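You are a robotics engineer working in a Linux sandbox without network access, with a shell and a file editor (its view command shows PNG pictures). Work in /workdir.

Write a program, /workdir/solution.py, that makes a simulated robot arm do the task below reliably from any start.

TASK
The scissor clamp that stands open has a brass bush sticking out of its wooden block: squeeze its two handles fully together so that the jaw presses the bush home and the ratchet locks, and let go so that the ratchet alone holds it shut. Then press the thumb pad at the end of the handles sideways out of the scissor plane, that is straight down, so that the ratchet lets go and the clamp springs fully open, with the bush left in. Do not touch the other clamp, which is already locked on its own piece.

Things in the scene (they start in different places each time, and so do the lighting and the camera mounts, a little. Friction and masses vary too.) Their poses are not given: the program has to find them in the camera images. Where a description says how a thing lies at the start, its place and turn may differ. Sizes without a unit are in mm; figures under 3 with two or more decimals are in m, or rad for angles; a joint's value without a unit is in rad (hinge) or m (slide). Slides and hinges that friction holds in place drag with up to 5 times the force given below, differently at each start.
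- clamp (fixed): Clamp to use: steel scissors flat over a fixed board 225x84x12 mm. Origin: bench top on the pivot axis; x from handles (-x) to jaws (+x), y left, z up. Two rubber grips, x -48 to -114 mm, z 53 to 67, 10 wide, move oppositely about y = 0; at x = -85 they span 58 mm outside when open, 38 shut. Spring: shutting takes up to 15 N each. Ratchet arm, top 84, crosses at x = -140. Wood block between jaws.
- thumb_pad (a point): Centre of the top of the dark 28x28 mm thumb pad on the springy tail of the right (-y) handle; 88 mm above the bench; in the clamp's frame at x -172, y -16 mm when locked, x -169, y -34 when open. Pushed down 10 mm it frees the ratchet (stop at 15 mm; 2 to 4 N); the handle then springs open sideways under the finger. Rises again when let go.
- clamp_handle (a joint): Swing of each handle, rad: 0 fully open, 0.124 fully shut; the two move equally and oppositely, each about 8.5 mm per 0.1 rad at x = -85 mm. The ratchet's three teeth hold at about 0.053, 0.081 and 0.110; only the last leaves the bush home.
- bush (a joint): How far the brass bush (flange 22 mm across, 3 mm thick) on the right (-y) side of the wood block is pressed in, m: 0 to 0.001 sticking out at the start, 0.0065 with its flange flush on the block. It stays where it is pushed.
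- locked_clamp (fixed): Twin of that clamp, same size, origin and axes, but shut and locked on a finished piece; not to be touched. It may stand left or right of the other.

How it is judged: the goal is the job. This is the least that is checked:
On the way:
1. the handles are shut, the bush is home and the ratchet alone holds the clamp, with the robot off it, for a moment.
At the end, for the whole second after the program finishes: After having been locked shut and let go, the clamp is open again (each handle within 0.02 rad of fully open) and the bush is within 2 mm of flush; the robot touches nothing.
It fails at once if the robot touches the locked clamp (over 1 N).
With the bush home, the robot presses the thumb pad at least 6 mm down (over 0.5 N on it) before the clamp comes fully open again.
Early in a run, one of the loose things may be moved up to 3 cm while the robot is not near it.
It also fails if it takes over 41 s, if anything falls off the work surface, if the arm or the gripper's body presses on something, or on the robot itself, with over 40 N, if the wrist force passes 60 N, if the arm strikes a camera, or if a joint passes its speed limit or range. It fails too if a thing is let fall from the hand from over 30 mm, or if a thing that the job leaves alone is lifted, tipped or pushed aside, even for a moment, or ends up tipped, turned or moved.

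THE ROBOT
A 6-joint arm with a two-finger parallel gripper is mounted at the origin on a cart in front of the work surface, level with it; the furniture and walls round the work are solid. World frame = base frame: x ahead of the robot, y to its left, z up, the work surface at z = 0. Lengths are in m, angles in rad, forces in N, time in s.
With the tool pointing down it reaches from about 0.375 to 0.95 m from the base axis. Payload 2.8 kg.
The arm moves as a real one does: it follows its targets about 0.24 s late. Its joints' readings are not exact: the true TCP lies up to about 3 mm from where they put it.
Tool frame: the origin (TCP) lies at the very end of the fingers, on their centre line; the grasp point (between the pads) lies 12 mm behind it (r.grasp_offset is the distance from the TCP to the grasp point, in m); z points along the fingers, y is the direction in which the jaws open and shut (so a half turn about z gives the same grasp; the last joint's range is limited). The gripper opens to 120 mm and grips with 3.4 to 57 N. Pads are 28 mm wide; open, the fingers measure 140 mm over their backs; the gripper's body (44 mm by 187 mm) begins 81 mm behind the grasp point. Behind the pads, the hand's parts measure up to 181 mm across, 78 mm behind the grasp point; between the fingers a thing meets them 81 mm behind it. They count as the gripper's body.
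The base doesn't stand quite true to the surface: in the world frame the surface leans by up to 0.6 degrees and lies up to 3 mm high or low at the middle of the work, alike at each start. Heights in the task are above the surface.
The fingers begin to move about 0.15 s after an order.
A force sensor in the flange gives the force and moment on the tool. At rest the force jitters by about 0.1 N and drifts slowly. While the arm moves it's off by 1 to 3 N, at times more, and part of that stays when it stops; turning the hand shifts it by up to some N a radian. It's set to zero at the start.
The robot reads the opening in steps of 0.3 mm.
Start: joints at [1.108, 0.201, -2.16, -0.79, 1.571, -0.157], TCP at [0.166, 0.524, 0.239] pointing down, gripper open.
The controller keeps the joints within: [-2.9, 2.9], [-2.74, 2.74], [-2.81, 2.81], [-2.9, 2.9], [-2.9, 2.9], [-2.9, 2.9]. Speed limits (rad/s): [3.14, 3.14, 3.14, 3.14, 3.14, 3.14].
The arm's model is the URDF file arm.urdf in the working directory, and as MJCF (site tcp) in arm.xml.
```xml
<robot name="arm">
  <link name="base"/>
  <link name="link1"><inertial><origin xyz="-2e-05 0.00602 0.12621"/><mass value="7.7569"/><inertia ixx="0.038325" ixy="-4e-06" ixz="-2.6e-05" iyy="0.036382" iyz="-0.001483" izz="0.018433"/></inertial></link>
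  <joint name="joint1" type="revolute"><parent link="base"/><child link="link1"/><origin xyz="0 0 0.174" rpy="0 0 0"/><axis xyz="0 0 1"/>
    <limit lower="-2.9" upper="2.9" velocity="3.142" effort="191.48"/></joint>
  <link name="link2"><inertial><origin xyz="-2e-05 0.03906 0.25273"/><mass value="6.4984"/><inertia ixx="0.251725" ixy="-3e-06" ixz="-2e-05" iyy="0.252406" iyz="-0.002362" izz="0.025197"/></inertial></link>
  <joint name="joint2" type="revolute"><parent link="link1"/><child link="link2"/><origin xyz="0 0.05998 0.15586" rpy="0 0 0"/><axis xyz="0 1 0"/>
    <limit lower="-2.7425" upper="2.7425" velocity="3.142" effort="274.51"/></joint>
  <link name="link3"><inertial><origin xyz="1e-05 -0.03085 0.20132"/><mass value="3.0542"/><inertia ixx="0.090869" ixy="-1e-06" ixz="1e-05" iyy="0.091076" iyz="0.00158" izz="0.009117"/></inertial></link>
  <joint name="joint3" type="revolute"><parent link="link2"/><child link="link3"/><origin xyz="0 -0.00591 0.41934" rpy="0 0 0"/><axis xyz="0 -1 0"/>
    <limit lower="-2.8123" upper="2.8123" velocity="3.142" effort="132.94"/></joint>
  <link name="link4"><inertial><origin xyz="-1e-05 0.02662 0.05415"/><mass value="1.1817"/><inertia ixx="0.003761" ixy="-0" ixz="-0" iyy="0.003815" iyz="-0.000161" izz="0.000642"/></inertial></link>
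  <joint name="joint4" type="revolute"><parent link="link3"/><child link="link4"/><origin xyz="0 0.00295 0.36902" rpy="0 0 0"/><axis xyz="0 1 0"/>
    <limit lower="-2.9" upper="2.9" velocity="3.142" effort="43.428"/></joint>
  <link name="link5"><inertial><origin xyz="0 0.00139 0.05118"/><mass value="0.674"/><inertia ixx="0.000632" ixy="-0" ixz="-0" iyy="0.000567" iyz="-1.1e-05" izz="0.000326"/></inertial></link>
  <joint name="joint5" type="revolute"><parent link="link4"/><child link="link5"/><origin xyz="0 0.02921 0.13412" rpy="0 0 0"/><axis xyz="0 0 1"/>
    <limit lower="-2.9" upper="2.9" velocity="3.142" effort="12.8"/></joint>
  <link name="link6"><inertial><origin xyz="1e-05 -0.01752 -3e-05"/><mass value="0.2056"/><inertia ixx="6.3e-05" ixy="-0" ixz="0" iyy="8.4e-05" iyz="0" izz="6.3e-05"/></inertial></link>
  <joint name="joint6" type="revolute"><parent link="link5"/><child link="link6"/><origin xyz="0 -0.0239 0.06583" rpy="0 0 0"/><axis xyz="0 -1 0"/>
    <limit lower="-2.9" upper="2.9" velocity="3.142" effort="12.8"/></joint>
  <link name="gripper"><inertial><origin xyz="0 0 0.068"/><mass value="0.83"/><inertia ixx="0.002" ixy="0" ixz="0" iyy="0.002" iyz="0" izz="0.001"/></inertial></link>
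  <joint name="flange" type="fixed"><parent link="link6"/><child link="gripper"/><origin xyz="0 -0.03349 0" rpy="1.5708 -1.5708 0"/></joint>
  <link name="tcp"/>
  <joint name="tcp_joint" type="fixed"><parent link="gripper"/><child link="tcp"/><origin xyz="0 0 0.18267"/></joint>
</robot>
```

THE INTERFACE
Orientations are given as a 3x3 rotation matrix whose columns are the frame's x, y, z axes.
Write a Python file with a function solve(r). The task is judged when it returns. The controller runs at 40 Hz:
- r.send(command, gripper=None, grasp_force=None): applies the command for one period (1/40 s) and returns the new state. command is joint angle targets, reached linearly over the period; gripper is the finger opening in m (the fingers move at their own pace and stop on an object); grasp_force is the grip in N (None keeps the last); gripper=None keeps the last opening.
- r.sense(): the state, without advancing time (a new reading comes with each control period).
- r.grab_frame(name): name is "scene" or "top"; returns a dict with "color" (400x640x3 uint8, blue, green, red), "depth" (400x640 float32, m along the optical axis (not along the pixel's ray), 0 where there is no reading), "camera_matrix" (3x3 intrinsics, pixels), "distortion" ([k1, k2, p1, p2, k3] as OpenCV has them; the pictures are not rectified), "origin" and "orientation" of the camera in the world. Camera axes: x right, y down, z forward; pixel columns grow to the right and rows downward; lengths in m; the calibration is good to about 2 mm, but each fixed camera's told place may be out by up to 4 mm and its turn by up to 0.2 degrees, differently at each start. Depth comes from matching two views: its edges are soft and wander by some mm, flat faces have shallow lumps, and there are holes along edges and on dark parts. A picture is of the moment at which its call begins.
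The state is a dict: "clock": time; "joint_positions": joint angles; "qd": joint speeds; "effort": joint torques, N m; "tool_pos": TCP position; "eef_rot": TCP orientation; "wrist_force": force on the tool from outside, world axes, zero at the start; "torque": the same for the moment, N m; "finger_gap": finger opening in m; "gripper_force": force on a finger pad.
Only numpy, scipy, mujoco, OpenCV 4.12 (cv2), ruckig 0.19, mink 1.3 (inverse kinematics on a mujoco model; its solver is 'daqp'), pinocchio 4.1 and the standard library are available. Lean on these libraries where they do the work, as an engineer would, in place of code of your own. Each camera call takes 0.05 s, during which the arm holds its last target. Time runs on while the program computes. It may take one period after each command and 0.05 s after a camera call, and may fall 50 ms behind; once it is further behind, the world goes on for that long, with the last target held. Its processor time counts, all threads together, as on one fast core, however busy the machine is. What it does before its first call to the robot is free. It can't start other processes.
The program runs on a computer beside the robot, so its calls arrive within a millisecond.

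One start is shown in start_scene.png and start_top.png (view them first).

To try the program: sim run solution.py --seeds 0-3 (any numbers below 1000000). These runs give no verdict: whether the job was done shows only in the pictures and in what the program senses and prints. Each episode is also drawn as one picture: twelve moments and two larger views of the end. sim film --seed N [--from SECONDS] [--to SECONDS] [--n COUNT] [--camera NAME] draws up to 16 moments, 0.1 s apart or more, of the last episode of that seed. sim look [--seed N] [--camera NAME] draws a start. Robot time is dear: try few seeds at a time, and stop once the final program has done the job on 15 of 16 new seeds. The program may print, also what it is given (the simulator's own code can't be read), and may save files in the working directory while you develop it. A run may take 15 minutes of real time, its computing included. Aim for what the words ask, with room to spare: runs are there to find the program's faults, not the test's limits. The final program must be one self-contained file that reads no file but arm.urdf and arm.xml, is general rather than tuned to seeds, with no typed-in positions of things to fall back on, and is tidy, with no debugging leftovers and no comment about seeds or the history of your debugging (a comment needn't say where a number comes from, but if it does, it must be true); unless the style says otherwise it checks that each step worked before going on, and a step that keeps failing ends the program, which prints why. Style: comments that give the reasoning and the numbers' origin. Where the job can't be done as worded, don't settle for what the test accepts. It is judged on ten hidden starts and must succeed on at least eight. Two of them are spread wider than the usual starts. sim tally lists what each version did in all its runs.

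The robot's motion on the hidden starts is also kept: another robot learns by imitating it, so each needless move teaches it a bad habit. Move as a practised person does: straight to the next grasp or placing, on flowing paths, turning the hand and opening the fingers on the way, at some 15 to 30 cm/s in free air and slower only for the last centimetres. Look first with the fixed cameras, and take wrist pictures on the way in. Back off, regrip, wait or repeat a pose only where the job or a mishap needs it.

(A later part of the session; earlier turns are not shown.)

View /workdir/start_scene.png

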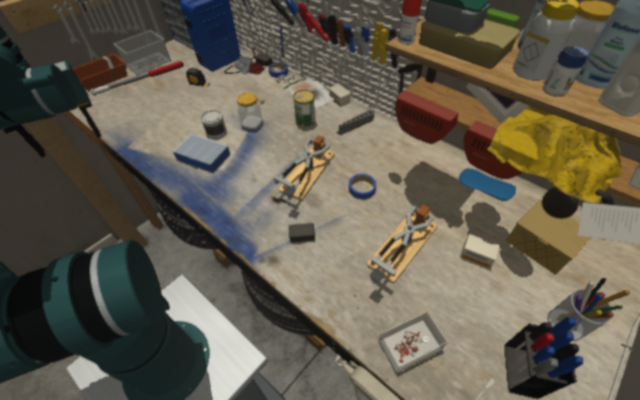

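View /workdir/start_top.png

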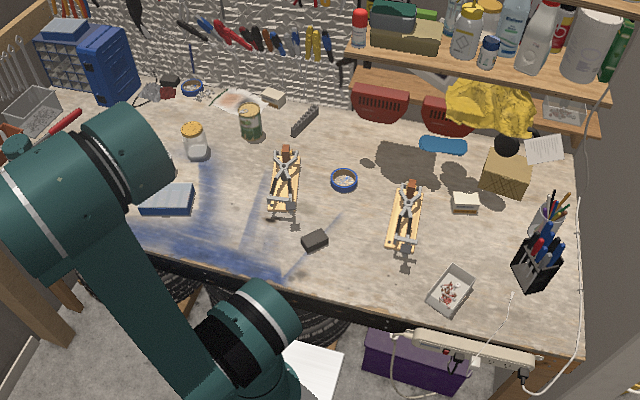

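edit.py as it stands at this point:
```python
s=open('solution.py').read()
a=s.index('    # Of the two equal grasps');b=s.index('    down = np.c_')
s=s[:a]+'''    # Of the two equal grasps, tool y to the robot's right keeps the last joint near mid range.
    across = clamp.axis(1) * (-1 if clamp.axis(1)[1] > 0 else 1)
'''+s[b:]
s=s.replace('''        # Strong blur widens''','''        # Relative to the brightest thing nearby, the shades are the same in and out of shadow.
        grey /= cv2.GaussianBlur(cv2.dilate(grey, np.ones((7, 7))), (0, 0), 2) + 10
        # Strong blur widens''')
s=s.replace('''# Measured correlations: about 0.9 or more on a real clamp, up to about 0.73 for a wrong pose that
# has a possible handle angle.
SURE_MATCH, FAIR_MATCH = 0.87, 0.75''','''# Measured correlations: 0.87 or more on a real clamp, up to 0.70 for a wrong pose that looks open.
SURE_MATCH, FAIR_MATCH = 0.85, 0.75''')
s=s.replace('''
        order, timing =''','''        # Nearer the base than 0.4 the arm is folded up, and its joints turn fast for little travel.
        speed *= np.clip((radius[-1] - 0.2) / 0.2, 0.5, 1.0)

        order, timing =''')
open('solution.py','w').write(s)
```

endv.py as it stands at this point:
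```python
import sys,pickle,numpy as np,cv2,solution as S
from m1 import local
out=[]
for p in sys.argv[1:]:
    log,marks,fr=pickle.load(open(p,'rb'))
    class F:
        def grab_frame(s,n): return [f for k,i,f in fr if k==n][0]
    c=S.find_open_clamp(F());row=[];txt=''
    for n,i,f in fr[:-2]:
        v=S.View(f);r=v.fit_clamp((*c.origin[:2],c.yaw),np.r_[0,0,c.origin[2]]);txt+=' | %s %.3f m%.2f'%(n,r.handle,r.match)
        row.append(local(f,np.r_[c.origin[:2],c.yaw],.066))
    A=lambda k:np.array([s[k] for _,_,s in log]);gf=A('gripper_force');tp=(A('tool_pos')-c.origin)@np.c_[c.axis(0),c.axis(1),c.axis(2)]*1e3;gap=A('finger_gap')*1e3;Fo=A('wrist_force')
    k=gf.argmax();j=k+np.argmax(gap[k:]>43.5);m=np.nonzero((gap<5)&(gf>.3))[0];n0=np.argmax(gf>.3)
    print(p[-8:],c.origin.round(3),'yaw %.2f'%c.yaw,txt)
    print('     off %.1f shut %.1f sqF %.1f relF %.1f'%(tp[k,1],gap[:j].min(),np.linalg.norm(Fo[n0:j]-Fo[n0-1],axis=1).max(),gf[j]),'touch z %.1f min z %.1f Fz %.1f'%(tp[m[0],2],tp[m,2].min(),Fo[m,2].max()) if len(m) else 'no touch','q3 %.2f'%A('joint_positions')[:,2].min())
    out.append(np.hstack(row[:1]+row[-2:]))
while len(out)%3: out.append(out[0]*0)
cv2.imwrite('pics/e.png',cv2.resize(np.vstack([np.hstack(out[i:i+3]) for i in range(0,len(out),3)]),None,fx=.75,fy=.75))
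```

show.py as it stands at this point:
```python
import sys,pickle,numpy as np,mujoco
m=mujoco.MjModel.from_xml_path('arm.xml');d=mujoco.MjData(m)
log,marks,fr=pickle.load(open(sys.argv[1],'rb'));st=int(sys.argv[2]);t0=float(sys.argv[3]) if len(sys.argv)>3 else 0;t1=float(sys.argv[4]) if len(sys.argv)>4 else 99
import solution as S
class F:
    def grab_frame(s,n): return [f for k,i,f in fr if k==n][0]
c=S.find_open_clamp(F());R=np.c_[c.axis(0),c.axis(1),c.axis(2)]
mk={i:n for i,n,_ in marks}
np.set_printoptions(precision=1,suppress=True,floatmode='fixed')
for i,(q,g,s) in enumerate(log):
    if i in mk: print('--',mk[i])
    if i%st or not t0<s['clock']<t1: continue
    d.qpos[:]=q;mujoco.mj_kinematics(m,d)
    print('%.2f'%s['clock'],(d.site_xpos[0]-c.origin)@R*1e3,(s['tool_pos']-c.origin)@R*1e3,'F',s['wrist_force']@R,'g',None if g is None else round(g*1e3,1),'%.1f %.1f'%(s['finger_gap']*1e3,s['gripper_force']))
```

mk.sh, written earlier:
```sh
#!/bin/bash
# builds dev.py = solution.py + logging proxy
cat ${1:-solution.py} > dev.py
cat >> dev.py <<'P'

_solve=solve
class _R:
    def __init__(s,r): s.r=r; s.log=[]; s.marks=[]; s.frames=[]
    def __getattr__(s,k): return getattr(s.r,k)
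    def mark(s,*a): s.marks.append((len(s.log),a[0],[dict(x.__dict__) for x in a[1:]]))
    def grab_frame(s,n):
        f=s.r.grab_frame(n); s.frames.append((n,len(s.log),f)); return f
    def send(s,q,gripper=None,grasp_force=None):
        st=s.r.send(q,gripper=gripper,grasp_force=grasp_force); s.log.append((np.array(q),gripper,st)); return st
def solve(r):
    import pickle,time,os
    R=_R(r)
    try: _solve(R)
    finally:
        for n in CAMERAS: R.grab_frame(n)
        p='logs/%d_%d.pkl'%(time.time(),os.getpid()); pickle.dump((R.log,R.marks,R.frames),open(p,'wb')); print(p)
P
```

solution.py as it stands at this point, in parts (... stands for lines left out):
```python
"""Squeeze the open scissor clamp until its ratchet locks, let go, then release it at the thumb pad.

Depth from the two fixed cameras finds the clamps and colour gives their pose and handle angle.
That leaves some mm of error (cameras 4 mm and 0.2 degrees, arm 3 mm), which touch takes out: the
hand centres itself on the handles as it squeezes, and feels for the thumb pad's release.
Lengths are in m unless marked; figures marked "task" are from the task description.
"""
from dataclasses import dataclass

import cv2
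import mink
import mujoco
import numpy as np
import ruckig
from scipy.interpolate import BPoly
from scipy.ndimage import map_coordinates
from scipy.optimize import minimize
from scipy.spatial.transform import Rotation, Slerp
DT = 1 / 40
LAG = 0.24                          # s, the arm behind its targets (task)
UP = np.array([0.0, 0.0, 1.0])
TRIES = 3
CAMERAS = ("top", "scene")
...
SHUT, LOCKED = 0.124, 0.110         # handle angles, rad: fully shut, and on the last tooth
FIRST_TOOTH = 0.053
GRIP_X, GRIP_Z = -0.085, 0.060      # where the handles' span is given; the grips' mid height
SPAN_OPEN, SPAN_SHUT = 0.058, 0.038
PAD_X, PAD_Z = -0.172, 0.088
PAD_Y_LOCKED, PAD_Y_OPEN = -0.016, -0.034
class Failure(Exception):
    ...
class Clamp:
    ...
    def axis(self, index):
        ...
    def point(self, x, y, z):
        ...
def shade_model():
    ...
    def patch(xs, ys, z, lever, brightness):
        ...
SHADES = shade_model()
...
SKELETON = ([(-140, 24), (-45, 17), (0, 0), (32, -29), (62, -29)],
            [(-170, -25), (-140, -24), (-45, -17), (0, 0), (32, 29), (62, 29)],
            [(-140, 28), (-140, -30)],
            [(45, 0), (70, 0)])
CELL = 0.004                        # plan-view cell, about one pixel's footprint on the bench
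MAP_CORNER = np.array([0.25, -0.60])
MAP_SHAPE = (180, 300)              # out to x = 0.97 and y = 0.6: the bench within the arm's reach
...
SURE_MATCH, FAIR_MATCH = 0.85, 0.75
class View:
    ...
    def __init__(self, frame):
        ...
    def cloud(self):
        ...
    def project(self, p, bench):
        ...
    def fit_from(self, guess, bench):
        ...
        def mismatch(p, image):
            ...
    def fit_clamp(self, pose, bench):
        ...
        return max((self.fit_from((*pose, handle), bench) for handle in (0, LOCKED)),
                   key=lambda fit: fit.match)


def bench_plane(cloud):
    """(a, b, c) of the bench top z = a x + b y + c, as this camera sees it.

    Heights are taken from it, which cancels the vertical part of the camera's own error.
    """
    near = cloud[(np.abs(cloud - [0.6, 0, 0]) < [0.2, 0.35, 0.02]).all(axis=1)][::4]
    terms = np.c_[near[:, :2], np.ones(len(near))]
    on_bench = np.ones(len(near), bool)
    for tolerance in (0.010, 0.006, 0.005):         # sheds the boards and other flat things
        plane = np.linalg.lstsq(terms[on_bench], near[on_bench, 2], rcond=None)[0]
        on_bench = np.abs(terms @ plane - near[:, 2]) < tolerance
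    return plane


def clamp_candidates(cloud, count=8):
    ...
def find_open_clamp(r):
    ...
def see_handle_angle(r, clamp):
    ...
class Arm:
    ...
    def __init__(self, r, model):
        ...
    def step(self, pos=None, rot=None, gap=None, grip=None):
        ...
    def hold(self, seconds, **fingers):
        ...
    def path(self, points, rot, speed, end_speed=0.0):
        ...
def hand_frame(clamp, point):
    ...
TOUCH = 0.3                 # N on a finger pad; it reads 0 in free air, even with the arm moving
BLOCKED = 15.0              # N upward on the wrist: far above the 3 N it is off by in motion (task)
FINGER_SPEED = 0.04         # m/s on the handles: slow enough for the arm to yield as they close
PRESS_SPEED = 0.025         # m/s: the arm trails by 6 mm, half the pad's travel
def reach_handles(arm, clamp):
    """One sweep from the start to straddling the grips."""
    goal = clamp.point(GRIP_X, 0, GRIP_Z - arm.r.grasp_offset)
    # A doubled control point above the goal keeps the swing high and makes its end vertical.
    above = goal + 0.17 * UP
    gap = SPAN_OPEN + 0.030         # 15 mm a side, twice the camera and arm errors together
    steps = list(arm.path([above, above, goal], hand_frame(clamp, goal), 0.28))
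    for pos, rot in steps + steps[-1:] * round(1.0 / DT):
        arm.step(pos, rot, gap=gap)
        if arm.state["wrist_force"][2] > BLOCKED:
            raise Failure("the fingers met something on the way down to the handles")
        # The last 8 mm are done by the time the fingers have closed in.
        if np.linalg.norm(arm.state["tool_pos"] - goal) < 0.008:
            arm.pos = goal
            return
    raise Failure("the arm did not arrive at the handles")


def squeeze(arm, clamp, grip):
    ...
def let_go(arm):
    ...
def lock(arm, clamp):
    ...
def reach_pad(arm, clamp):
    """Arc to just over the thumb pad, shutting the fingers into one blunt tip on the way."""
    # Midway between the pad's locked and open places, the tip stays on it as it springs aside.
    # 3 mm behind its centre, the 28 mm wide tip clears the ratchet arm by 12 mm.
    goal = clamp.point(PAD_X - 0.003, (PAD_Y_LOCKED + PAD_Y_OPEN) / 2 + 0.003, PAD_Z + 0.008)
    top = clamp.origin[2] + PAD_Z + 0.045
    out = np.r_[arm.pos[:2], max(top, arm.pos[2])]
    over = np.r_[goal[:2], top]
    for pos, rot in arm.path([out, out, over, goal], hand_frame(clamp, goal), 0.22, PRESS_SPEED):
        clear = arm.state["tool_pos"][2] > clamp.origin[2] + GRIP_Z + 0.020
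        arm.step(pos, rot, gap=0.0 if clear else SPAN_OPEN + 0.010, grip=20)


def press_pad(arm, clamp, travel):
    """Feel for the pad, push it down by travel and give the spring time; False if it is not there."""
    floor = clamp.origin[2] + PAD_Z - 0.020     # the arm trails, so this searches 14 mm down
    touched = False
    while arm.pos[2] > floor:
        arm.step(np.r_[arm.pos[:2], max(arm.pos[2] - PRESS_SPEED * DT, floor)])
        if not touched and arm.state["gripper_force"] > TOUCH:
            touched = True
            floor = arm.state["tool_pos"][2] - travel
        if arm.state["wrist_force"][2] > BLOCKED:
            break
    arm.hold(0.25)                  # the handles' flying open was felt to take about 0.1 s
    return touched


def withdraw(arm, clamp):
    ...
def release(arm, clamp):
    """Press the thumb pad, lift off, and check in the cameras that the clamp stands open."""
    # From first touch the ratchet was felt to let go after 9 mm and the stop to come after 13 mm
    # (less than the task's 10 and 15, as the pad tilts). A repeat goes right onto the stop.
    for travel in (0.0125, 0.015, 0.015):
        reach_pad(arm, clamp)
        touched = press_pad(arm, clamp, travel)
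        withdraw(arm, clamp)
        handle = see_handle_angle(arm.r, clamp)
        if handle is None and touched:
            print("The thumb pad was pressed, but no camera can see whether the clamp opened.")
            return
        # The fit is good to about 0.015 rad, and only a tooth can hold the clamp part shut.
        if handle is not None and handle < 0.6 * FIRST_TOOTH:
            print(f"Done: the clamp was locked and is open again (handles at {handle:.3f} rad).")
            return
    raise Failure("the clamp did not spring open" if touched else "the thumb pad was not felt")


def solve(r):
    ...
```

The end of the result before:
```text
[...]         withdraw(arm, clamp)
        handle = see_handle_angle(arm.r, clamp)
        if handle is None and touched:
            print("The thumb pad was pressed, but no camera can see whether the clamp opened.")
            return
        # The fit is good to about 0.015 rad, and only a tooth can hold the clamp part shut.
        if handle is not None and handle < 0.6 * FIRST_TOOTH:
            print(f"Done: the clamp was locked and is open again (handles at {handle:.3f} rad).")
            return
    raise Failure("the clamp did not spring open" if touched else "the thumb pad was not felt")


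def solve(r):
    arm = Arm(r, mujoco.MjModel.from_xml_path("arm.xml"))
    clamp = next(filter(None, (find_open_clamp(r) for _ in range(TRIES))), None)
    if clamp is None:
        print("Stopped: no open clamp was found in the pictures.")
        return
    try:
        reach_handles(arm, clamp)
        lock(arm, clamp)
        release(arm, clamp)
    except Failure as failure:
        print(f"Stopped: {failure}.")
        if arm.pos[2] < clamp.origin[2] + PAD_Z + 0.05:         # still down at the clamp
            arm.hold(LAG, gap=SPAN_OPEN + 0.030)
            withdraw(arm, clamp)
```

```bash
cd /workdir; cat > edit.py <<'E'
s=open('solution.py').read()
def rep(a,b):
    global s
    assert a in s,a
    s=s.replace(a,b)
rep("and feels for the thumb pad's release.","and feels for the top of the thumb pad.")
rep('''    # Midway between the pad's locked and open places, the tip stays on it as it springs aside.
    # 3 mm behind its centre, the 28 mm wide tip clears the ratchet arm by 12 mm.
    goal = clamp.point(PAD_X - 0.003, (PAD_Y_LOCKED + PAD_Y_OPEN) / 2 + 0.003, PAD_Z + 0.008)
''','''    # A third of the way to the pad's open place, the tip stays on it as it springs aside. 3 mm
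    # behind its centre, the 28 mm wide tip clears the ratchet arm (seen to end at x = -149) by 12.
    goal = clamp.point(PAD_X - 0.003, (2 * PAD_Y_LOCKED + PAD_Y_OPEN) / 3, PAD_Z + 0.008)
''')
rep("15 mm a side, twice the camera and arm errors together","15 mm a side, room for the camera and arm errors together")
rep("Heights are taken from it, which cancels the vertical part of the camera's own error.","The model is stood on it, so an error in the camera's height does not shift the fit sideways.")
rep('''    # From first touch the ratchet was felt to let go after 9 mm and the stop to come after 13 mm
    # (less than the task's 10 and 15, as the pad tilts). A repeat goes right onto the stop.''','''    # By the arm's readings the ratchet lets go 9 mm after first touch and the stop begins at about
    # 12 mm (the task gives 10 and 15 at the pad's centre). A repeat goes firmly onto the stop.''')
rep('''"""Feel for the pad, push it down by travel and give the spring time; False if it is not there."""''','''"""Feel for the pad, push it down by travel and give the spring time; False if not felt."""''')
open('solution.py','w').write(s)
E
python edit.py; ./mk.sh; rm logs/*; sim run dev.py --seeds 100-105 | grep -v -E "logs|drawn|printed"; python endv.py logs/*
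```

View /workdir/pics/e.png

```text
seed 100: ran (10.54 s, 0.34 s of it while the program computed)
  peaks (forces smoothed over 0.04 s; joint_speed as a share of its limit): {'wrist_N': 15.64, 'joint_speed': 0.26}
    Done: the clamp was locked and is open again (handles at 0.000 rad).
seed 101: ran (12.18 s, 0.36 s of it while the program computed)
  peaks (forces smoothed over 0.04 s; joint_speed as a share of its limit): {'wrist_N': 15.25, 'joint_speed': 0.24}
    Done: the clamp was locked and is open again (handles at 0.000 rad).
seed 102: ran (10.52 s, 0.33 s of it while the program computed)
  peaks (forces smoothed over 0.04 s; joint_speed as a share of its limit): {'wrist_N': 11.87, 'joint_speed': 0.26}
    Done: the clamp was locked and is open again (handles at 0.002 rad).
seed 103: ran (12.18 s, 0.28 s of it while the program computed)
  peaks (forces smoothed over 0.04 s; joint_speed as a share of its limit): {'wrist_N': 11.23, 'joint_speed': 0.21}
    Done: the clamp was locked and is open again (handles at 0.010 rad).
seed 104: ran (10.64 s, 0.42 s of it while the program computed)
  peaks (forces smoothed over 0.04 s; joint_speed as a share of its limit): {'wrist_N': 14.65, 'joint_speed': 0.26}
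    Done: the clamp was locked and is open again (handles at 0.002 rad).
seed 105: ran (10.88 s, 0.33 s of it while the program computed)
  peaks (forces smoothed over 0.04 s; joint_speed as a share of its limit): {'wrist_N': 14.75, 'joint_speed': 0.27}
    Done: the clamp was locked and is open again (handles at 0.010 rad).
6 run
1687.pkl [0.572 0.266 0.001] yaw -0.13  | top 0.003 m0.95 | scene -0.005 m0.94 | top 0.002 m0.95 | scene -0.005 m0.94
     off -0.3 shut 35.3 sqF 13.3 relF 0.0 touch z 87.8 min z 75.5 Fz 5.4 q3 -2.46
1688.pkl [ 0.604 -0.218 -0.002] yaw 0.24  | top 0.015 m0.94 | scene 0.005 m0.93 | top 0.010 m0.92 | scene 0.012 m0.90
     off -2.1 shut 35.3 sqF 11.5 relF 0.0 touch z 91.8 min z 79.9 Fz 6.7 q3 -2.33
1689.pkl [ 0.563 -0.272 -0.   ] yaw -0.46  | top 0.010 m0.95 | scene 0.000 m0.95 | top 0.010 m0.95 | scene 0.000 m0.95
     off -1.9 shut 35.3 sqF 16.8 relF 0.0 touch z 90.6 min z 78.3 Fz 6.3 q3 -2.53
1684.pkl [ 0.559  0.198 -0.   ] yaw -0.12  | top 0.004 m0.94 | scene -0.000 m0.96 | top 0.017 m0.91 | scene -0.000 m0.96
     off 4.8 shut 35.3 sqF 16.8 relF 1.3 touch z 89.3 min z 77.0 Fz 6.3 q3 -2.58
1717.pkl [ 0.599  0.168 -0.005] yaw -0.35  | top 0.003 m0.95 | scene 0.001 m0.96 | top 0.002 m0.95 | scene 0.001 m0.96
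     off 1.1 shut 35.3 sqF 15.6 relF 0.0 touch z 93.1 min z 80.9 Fz 5.2 q3 -2.46
1725.pkl [0.584 0.163 0.003] yaw -0.00  | top 0.006 m0.93 | scene 0.010 m0.95 | top 0.009 m0.93 | scene 0.009 m0.95
     off -0.3 shut 35.3 sqF 16.6 relF 0.0 touch z 85.8 min z 73.7 Fz 8.9 q3 -2.58
```

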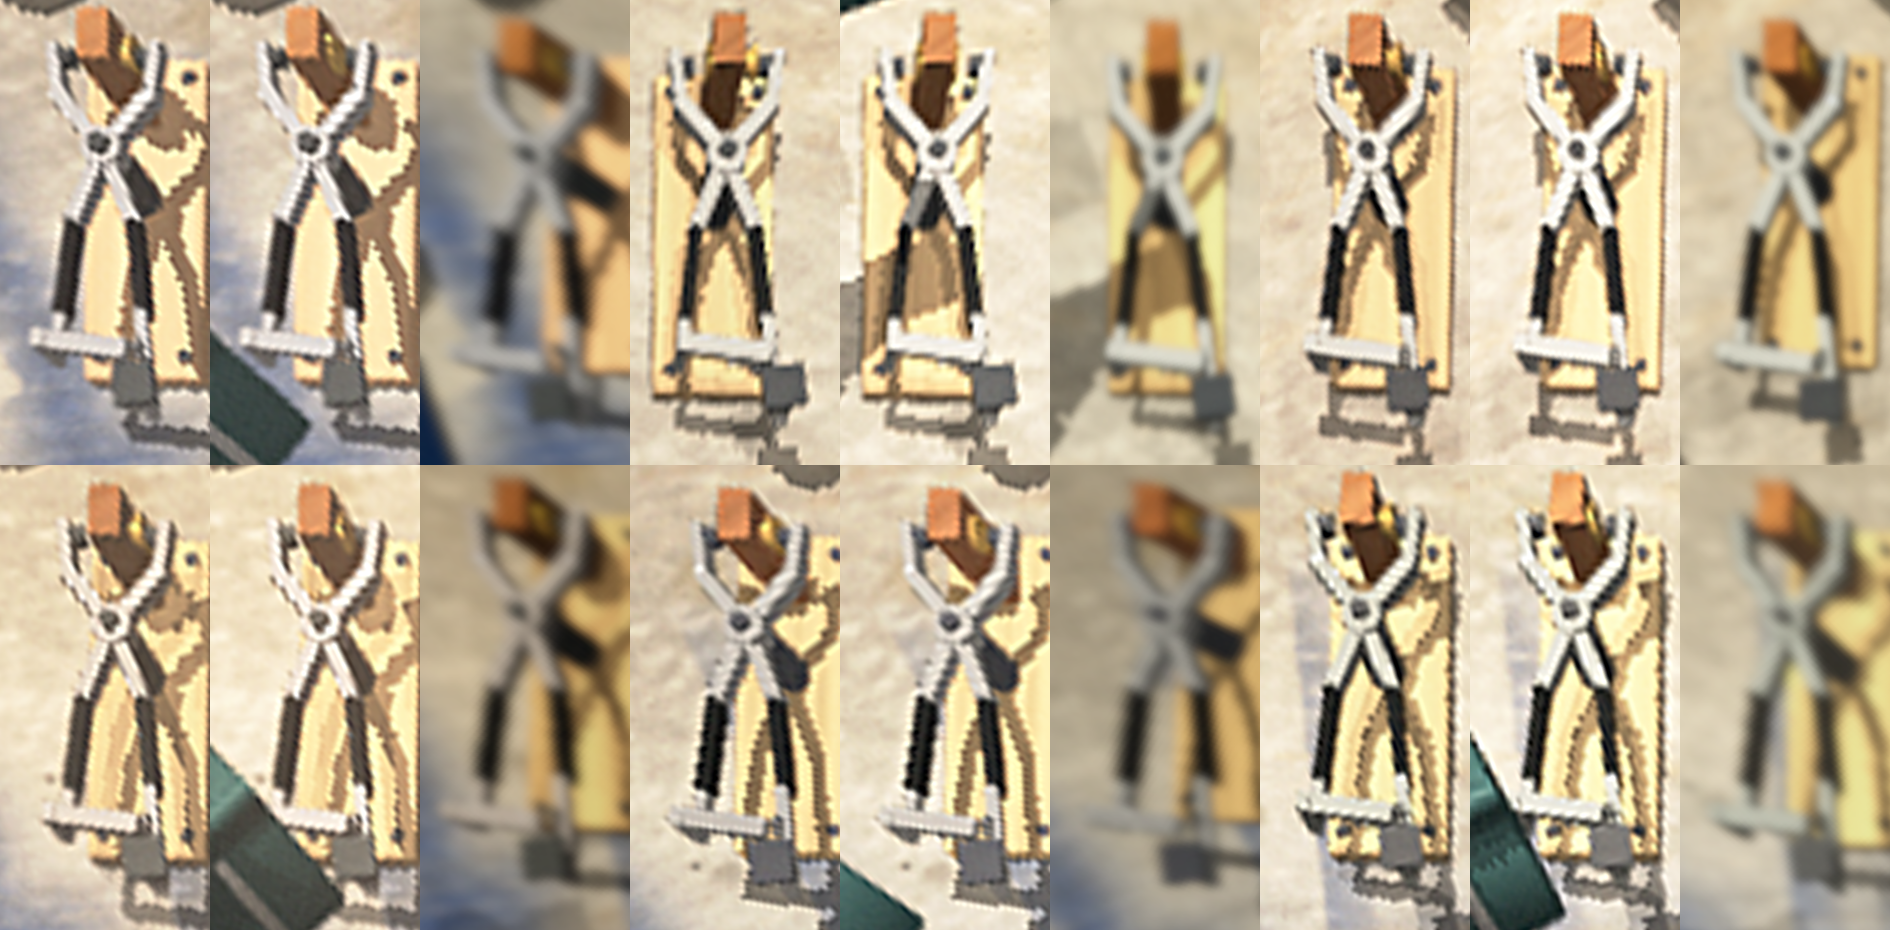

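```bash
cd /workdir; python show.py logs/*1684.pkl 2 3.8 6.3
```

```text
3.82 [-85.0   0.9  48.5] [-85.1   2.2  49.3] F [-6.4  8.2  3.5] g 54.0 61.4 3.2
3.87 [-85.0   1.2  48.5] [-85.1   2.9  49.4] F [-5.9 11.3  1.7] g 52.0 59.6 4.6
3.92 [-85.0   1.6  48.5] [-85.2   3.8  49.4] F [-4.1 14.5 -1.0] g 50.0 57.5 6.4
3.97 [-85.0   2.1  48.5] [-85.3   4.6  49.4] F [-2.0 17.9 -3.5] g 48.0 55.6 8.0
4.02 [-85.0   2.6  48.5] [-85.5   4.8  49.4] F [-3.4 17.4 -1.7] g 46.0 53.8 14.4
4.07 [-85.0   3.0  48.5] [-85.8   4.8  49.3] F [-6.0 16.6  1.4] g 44.0 51.7 16.2
4.12 [-85.0   3.3  48.5] [-86.1   4.5  49.3] F [-7.4 15.3  2.9] g 42.0 49.6 6.9
4.17 [-85.0   3.6  48.5] [-86.3   4.8  49.2] F [-7.8 14.3  3.4] g 40.0 47.7 13.7
4.22 [-85.0   3.8  48.5] [-86.4   4.7  49.2] F [-10.6  13.2   6.9] g 38.0 45.9 4.6
4.27 [-85.0   4.0  48.5] [-86.4   4.9  49.1] F [-12.2  11.5   7.7] g 36.0 43.8 12.4
4.32 [-85.0   4.2  48.5] [-86.7   4.8  49.1] F [-10.9  10.8   6.4] g 34.0 41.6 13.6
4.37 [-85.0   4.3  48.5] [-86.7   4.5  49.0] F [-8.3 10.3  1.7] g 32.0 39.8 4.9
4.42 [-85.0   4.3  48.5] [-86.9   4.6  48.9] F [-9.3  9.9  3.9] g 30.0 37.7 5.9
4.47 [-85.0   4.4  48.5] [-87.0   4.7  48.9] F [-10.8   9.0   6.7] g 28.0 35.9 38.0
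4.52 [-85.0   4.5  48.5] [-87.0   4.8  49.0] F [-11.7   8.3   6.9] g 26.0 35.3 49.8
4.57 [-85.0   4.5  48.5] [-87.0   4.8  49.0] F [-11.2   8.2   6.1] g 24.0 35.3 49.8
4.62 [-85.0   4.6  48.5] [-87.0   4.8  49.0] F [-11.1   7.8   6.3] g 36.3 35.3 49.8
4.67 [-85.0   4.6  48.5] [-87.0   4.8  49.0] F [-10.7   7.5   6.5] g 38.3 35.3 49.8
4.72 [-85.0   4.6  48.5] [-87.0   4.8  49.0] F [-10.8   7.3   6.0] g 40.3 35.3 49.8
4.77 [-85.0   4.6  48.5] [-87.0   4.7  48.9] F [-10.1   7.4   5.9] g 42.3 36.2 32.6
4.82 [-85.0   4.6  48.5] [-86.9   4.6  48.9] F [-9.2  8.1  4.3] g 44.3 37.4 5.8
4.87 [-85.0   4.6  48.5] [-86.7   4.7  48.9] F [-6.5  9.5  1.3] g 46.3 39.2 4.3
4.92 [-85.0   4.6  48.5] [-86.5   4.3  48.9] F [-7.4  7.7  2.4] g 48.3 41.0 2.9
4.97 [-85.0   4.6  48.5] [-86.3   3.3  48.8] F [-7.1  5.1  2.2] g 50.3 42.9 1.6
5.02 [-85.0   4.6  48.5] [-85.8   2.4  48.8] F [-6.0  3.4  1.2] g 68.0 45.0 0.9
5.07 [-85.0   4.6  48.7] [-85.4   1.4  48.6] F [-4.6  1.7  0.3] g 68.0 46.8 0.1
5.12 [-85.0   4.6  49.4] [-84.6   1.4  48.7] F [-4.2  1.3  0.3] g 68.0 48.9 0.0
5.17 [-85.0   4.6  51.1] [-84.0   2.0  49.0] F [-3.9  1.4  0.6] g 68.0 52.6 0.0
5.22 [-85.0   4.6  53.9] [-84.1   2.5  49.0] F [-3.6  1.7  0.2] g 68.0 61.4 0.0
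5.27 [-85.0   4.6  58.2] [-84.7   2.7  48.5] F [-4.2  1.0  0.1] g 68.0 65.7 0.0
5.32 [-85.0   4.6  64.0] [-85.8   2.7  47.7] F [-3.8  1.6  0.4] g 68.0 67.2 0.0
5.37 [-85.1   4.5  71.2] [-87.0   2.5  47.8] F [-4.5  1.7 -1.4] g 68.0 67.8 0.0
5.42 [-85.4   4.5  79.8] [-86.7   2.9  50.7] F [-4.4  1.2 -0.9] g 68.0 67.8 0.0
5.47 [-86.2   4.4  89.5] [-85.6   3.5  55.6] F [-4.0  1.2 -0.3] g 68.0 68.1 0.0
5.52 [-87.8   4.1  99.7] [-84.9   4.0  61.5] F [-4.1  1.9 -0.8] g 68.0 68.1 0.0
5.57 [-91.3   3.4 109.9] [-83.9   4.5  68.7] F [-3.7  1.7 -0.3] g 68.0 68.1 0.0
5.62 [-97.7   2.2 118.4] [-83.1   4.8  76.8] F [-3.5  1.5 -0.3] g 68.0 68.1 0.0
5.67 [-106.9    0.3  123.7] [-83.1   5.1  85.9] F [-3.1  1.5 -0.4] g 0.0 68.1 0.0
5.72 [-117.2   -1.9  125.9] [-84.8   4.9  95.2] F [-2.9  1.7  0.1] g 0.0 68.1 0.0
5.77 [-127.8   -4.4  126.1] [-88.1   4.3 104.1] F [-3.0  1.7 -0.2] g 0.0 68.1 0.0
5.82 [-138.1   -6.9  124.8] [-93.3   3.5 111.9] F [-2.7  2.1  1.3] g 0.0 66.0 0.0
5.87 [-147.8   -9.4  122.4] [-100.2    2.1  117.8] F [-3.1  2.1  1.7] g 0.0 56.5 0.0
5.92 [-156.4  -11.8  119.0] [-108.7    0.3  121.3] F [-1.9  2.8  1.3] g 0.0 43.8 0.0
5.97 [-163.5  -13.8  115.0] [-119.0   -2.3  121.9] F [-3.7  2.5  1.0] g 0.0 30.1 0.0
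6.02 [-168.7  -15.3  110.6] [-129.1   -4.8  121.2] F [-3.4  1.5  1.1] g 0.0 16.1 0.0
6.07 [-172.1  -16.3  106.4] [-137.7   -6.9  120.4] F [-3.6  1.8  1.4] g 0.0 5.8 0.0
6.12 [-173.8  -16.9  102.7] [-145.7   -9.0  118.3] F [-3.7  1.2  1.3] g 0.0 2.1 0.0
6.17 [-174.6  -17.1  100.0] [-152.5  -10.9  116.7] F [-4.7  0.8  0.3] g 0.0 0.6 0.0
6.22 [-174.9  -17.2   98.0] [-156.8  -11.7  115.3] F [-3.7  2.8  2.1] g 0.0 0.6 0.0
6.27 [-175.0  -17.2   96.6] [-161.2  -13.2  112.0] F [-3.7  1.5  0.5] g 0.0 0.6 0.0
```

```bash
cd /workdir; mkdir -p old; mv logs/* old/; sim run dev.py --seeds 106-111 | grep -v -E "logs|drawn|printed"; python endv.py logs/*; sim run solution.py --seeds 112-115 | grep -v printed; cp $(ls -t pics/film_*_115.png|head -1) pics/last.png; sim tally | tail -20
```

View /workdir/pics/e.png

View /workdir/pics/last.png

```text
seed 106: ran (12.05 s, 0.35 s of it while the program computed)
  peaks (forces smoothed over 0.04 s; joint_speed as a share of its limit): {'wrist_N': 17.11, 'joint_speed': 0.2}
    Done: the clamp was locked and is open again (handles at -0.001 rad).
seed 107: ran (11.25 s, 0.6 s of it while the program computed)
  peaks (forces smoothed over 0.04 s; joint_speed as a share of its limit): {'wrist_N': 15.58, 'joint_speed': 0.22}
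    Done: the clamp was locked and is open again (handles at 0.004 rad).
seed 108: ran (10.56 s, 0.38 s of it while the program computed)
  peaks (forces smoothed over 0.04 s; joint_speed as a share of its limit): {'wrist_N': 15.35, 'joint_speed': 0.27}
    Done: the clamp was locked and is open again (handles at 0.001 rad).
seed 109: ran (12.74 s, 0.52 s of it while the program computed)
  peaks (forces smoothed over 0.04 s; joint_speed as a share of its limit): {'wrist_N': 14.84, 'joint_speed': 0.19}
    Done: the clamp was locked and is open again (handles at 0.014 rad).
seed 110: ran (11.87 s, 0.37 s of it while the program computed)
  peaks (forces smoothed over 0.04 s; joint_speed as a share of its limit): {'wrist_N': 13.63, 'joint_speed': 0.24}
    Done: the clamp was locked and is open again (handles at 0.001 rad).
seed 111: ran (10.77 s, 0.54 s of it while the program computed)
  peaks (forces smoothed over 0.04 s; joint_speed as a share of its limit): {'wrist_N': 14.94, 'joint_speed': 0.23}
    Done: the clamp was locked and is open again (handles at 0.000 rad).
6 run
1837.pkl [ 0.557  0.203 -0.001] yaw -0.04  | top 0.003 m0.93 | scene 0.001 m0.96 | top 0.014 m0.92 | scene 0.001 m0.95
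     off 3.3 shut 35.3 sqF 15.1 relF 1.1 touch z 90.0 min z 77.8 Fz 6.3 q3 -2.60
1836.pkl [ 0.641  0.078 -0.003] yaw -0.36  | top 0.003 m0.97 | scene -0.000 m0.97 | top 0.004 m0.97 | scene -0.001 m0.97
     off 2.1 shut 35.3 sqF 17.4 relF 0.5 touch z 92.1 min z 79.9 Fz 5.6 q3 -2.43
1838.pkl [ 0.6   -0.319 -0.002] yaw -0.03  | top 0.013 m0.94 | scene -0.003 m0.92 | top 0.014 m0.94 | scene -0.007 m0.93
     off -1.0 shut 35.3 sqF 16.2 relF 0.0 touch z 92.6 min z 80.6 Fz 6.7 q3 -2.27
1839.pkl [ 0.647 -0.178 -0.   ] yaw -0.19  | top 0.009 m0.92 | scene 0.000 m0.94 | top 0.005 m0.91 | scene -0.001 m0.92
     off 1.0 shut 35.3 sqF 18.5 relF 0.0 touch z 89.9 min z 77.8 Fz 7.6 q3 -2.39
1868.pkl [ 0.583 -0.133 -0.002] yaw 0.31  | top 0.011 m0.92 | scene 0.001 m0.93 | top 0.012 m0.90 | scene 0.001 m0.91
     off -1.0 shut 35.3 sqF 13.1 relF 0.0 touch z 92.1 min z 80.1 Fz 6.2 q3 -2.47
1871.pkl [ 0.591  0.233 -0.001] yaw -0.09  | top -0.000 m0.95 | scene 0.000 m0.95 | top 0.000 m0.92 | scene 0.001 m0.92
     off 4.2 shut 35.3 sqF 15.5 relF 1.1 touch z 90.0 min z 77.8 Fz 5.6 q3 -2.46
seed 112: ran (10.84 s, 0.39 s of it while the program computed)
  peaks (forces smoothed over 0.04 s; joint_speed as a share of its limit): {'wrist_N': 14.44, 'joint_speed': 0.26}
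    Done: the clamp was locked and is open again (handles at -0.001 rad).
seed 113: ran (10.68 s, 0.31 s of it while the program computed)
  peaks (forces smoothed over 0.04 s; joint_speed as a share of its limit): {'wrist_N': 12.78, 'joint_speed': 0.24}
    Done: the clamp was locked and is open again (handles at 0.009 rad).
seed 114: ran (12.17 s, 0.35 s of it while the program computed)
  peaks (forces smoothed over 0.04 s; joint_speed as a share of its limit): {'wrist_N': 11.69, 'joint_speed': 0.2}
    Done: the clamp was locked and is open again (handles at 0.017 rad).
seed 115: ran (12.11 s, 0.33 s of it while the program computed)
  peaks (forces smoothed over 0.04 s; joint_speed as a share of its limit): {'wrist_N': 16.63, 'joint_speed': 0.26}
    Done: the clamp was locked and is open again (handles at -0.003 rad).
seed 112 drawn, picture: /workdir/pics/film_35_112.png
seed 113 drawn, picture: /workdir/pics/film_35_113.png
seed 114 drawn, picture: /workdir/pics/film_35_114.png
seed 115 drawn, picture: /workdir/pics/film_35_115.png
4 run
version 1, grab.py: 8 runs, on seeds 0-7; peak wrist force 0 N, highest fall 0 mm, largest shift of a thing to be left alone 0 mm
version 2, dev.py: 1 runs, on seeds 0; peak wrist force 27 N, highest fall 0 mm, largest shift of a thing to be left alone 0 mm
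version 3, dev.py: 3 runs, on seeds 1-3; peak wrist force 15 N, highest fall 0 mm, largest shift of a thing to be left alone 0 mm
version 4, dev.py: 4 runs, on seeds 4-7; peak wrist force 14 N, highest fall 0 mm, largest shift of a thing to be left alone 0 mm
version 5, dev.py: 1 runs, on seeds 8; peak wrist force 27 N, highest fall 0 mm, largest shift of a thing to be left alone 0 mm
version 6, dev.py: 1 runs, on seeds 9; peak wrist force 22 N, highest fall 0 mm, largest shift of a thing to be left alone 0 mm
version 7, dev.py: 1 runs, on seeds 1; peak wrist force 12 N, highest fall 0 mm, largest shift of a thing to be left alone 0 mm
version 8, dev.py: 12 runs, on seeds 100-111; peak wrist force 17 N, highest fall 0 mm, largest shift of a thing to be left alone 0 mm
version 9, solution.py as it stands: 4 runs, on seeds 112-115; peak wrist force 17 N, highest fall 0 mm, largest shift of a thing to be left alone 0 mm
```

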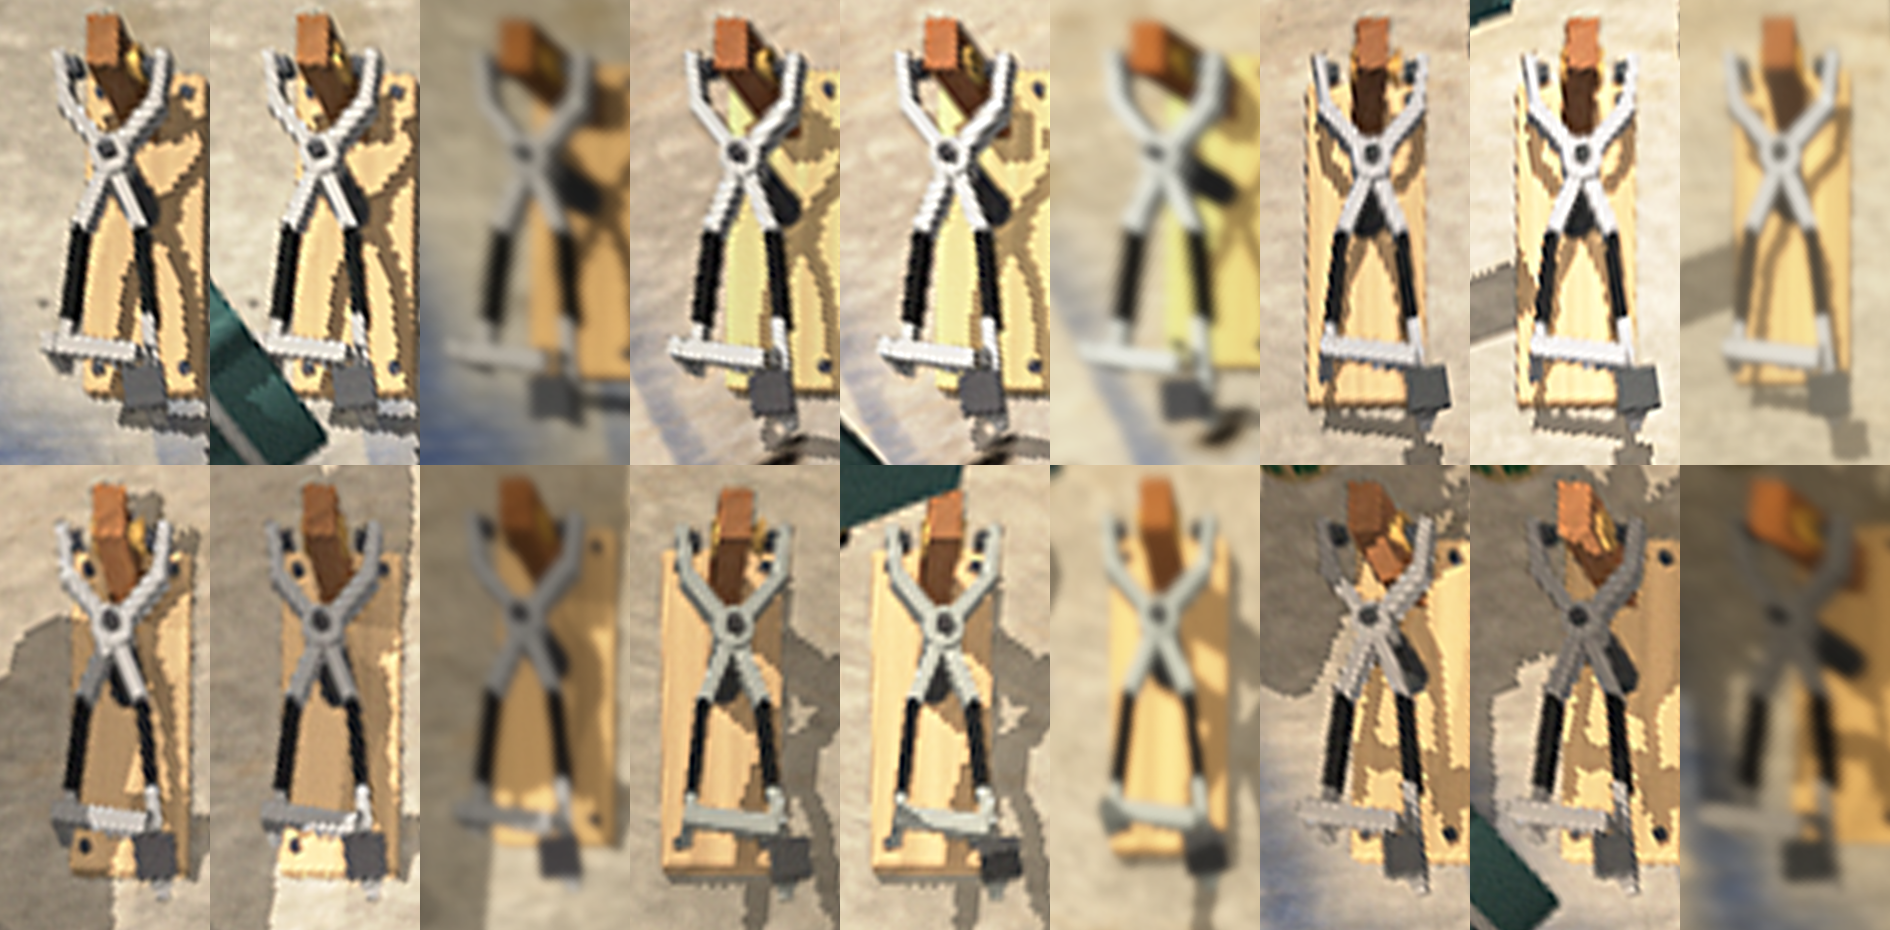

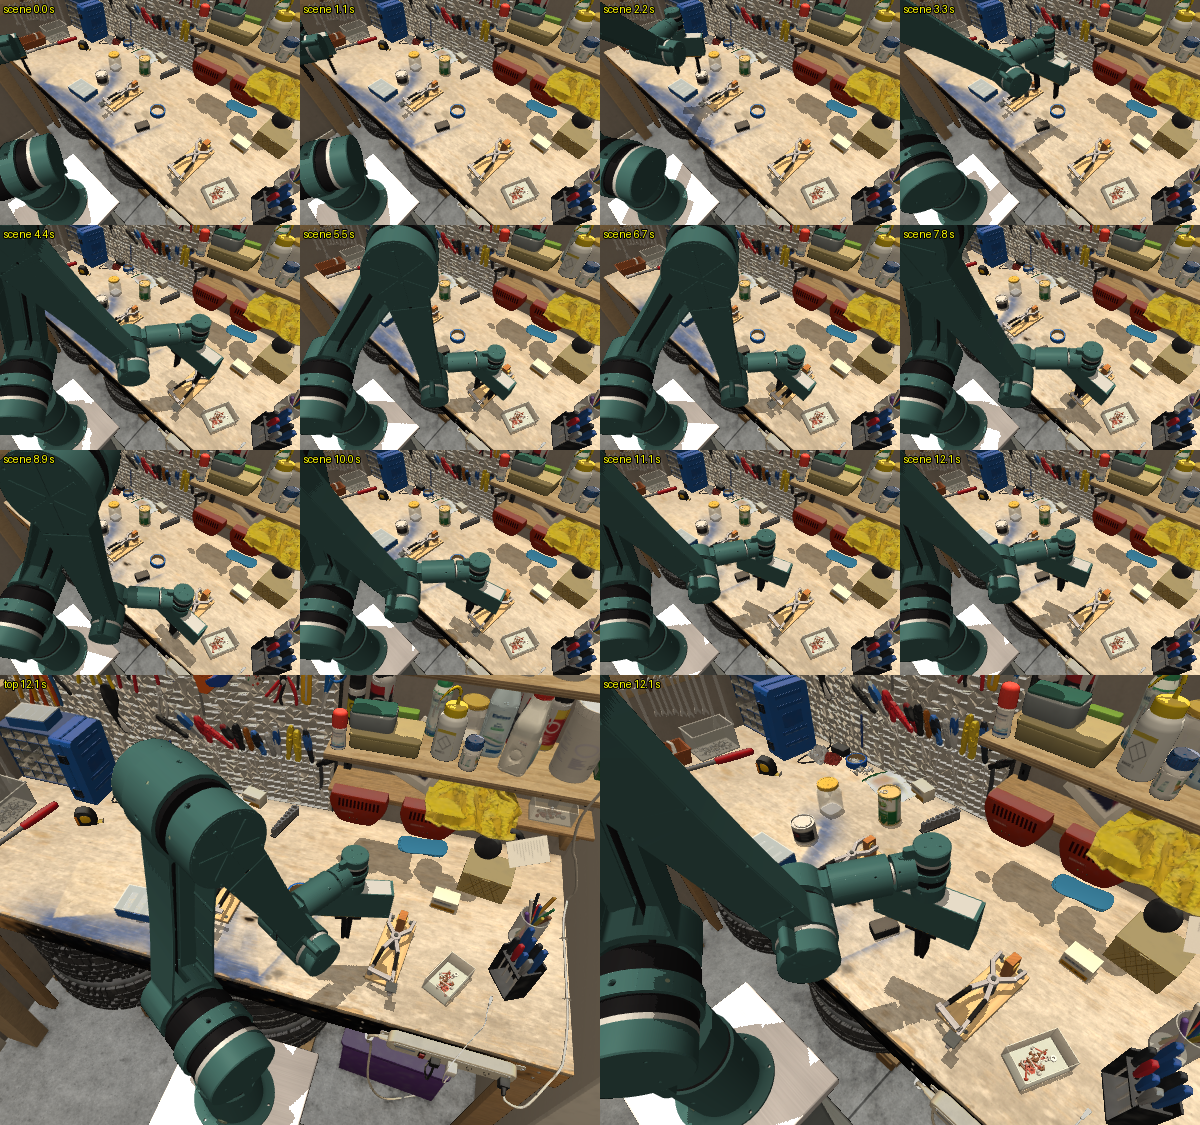

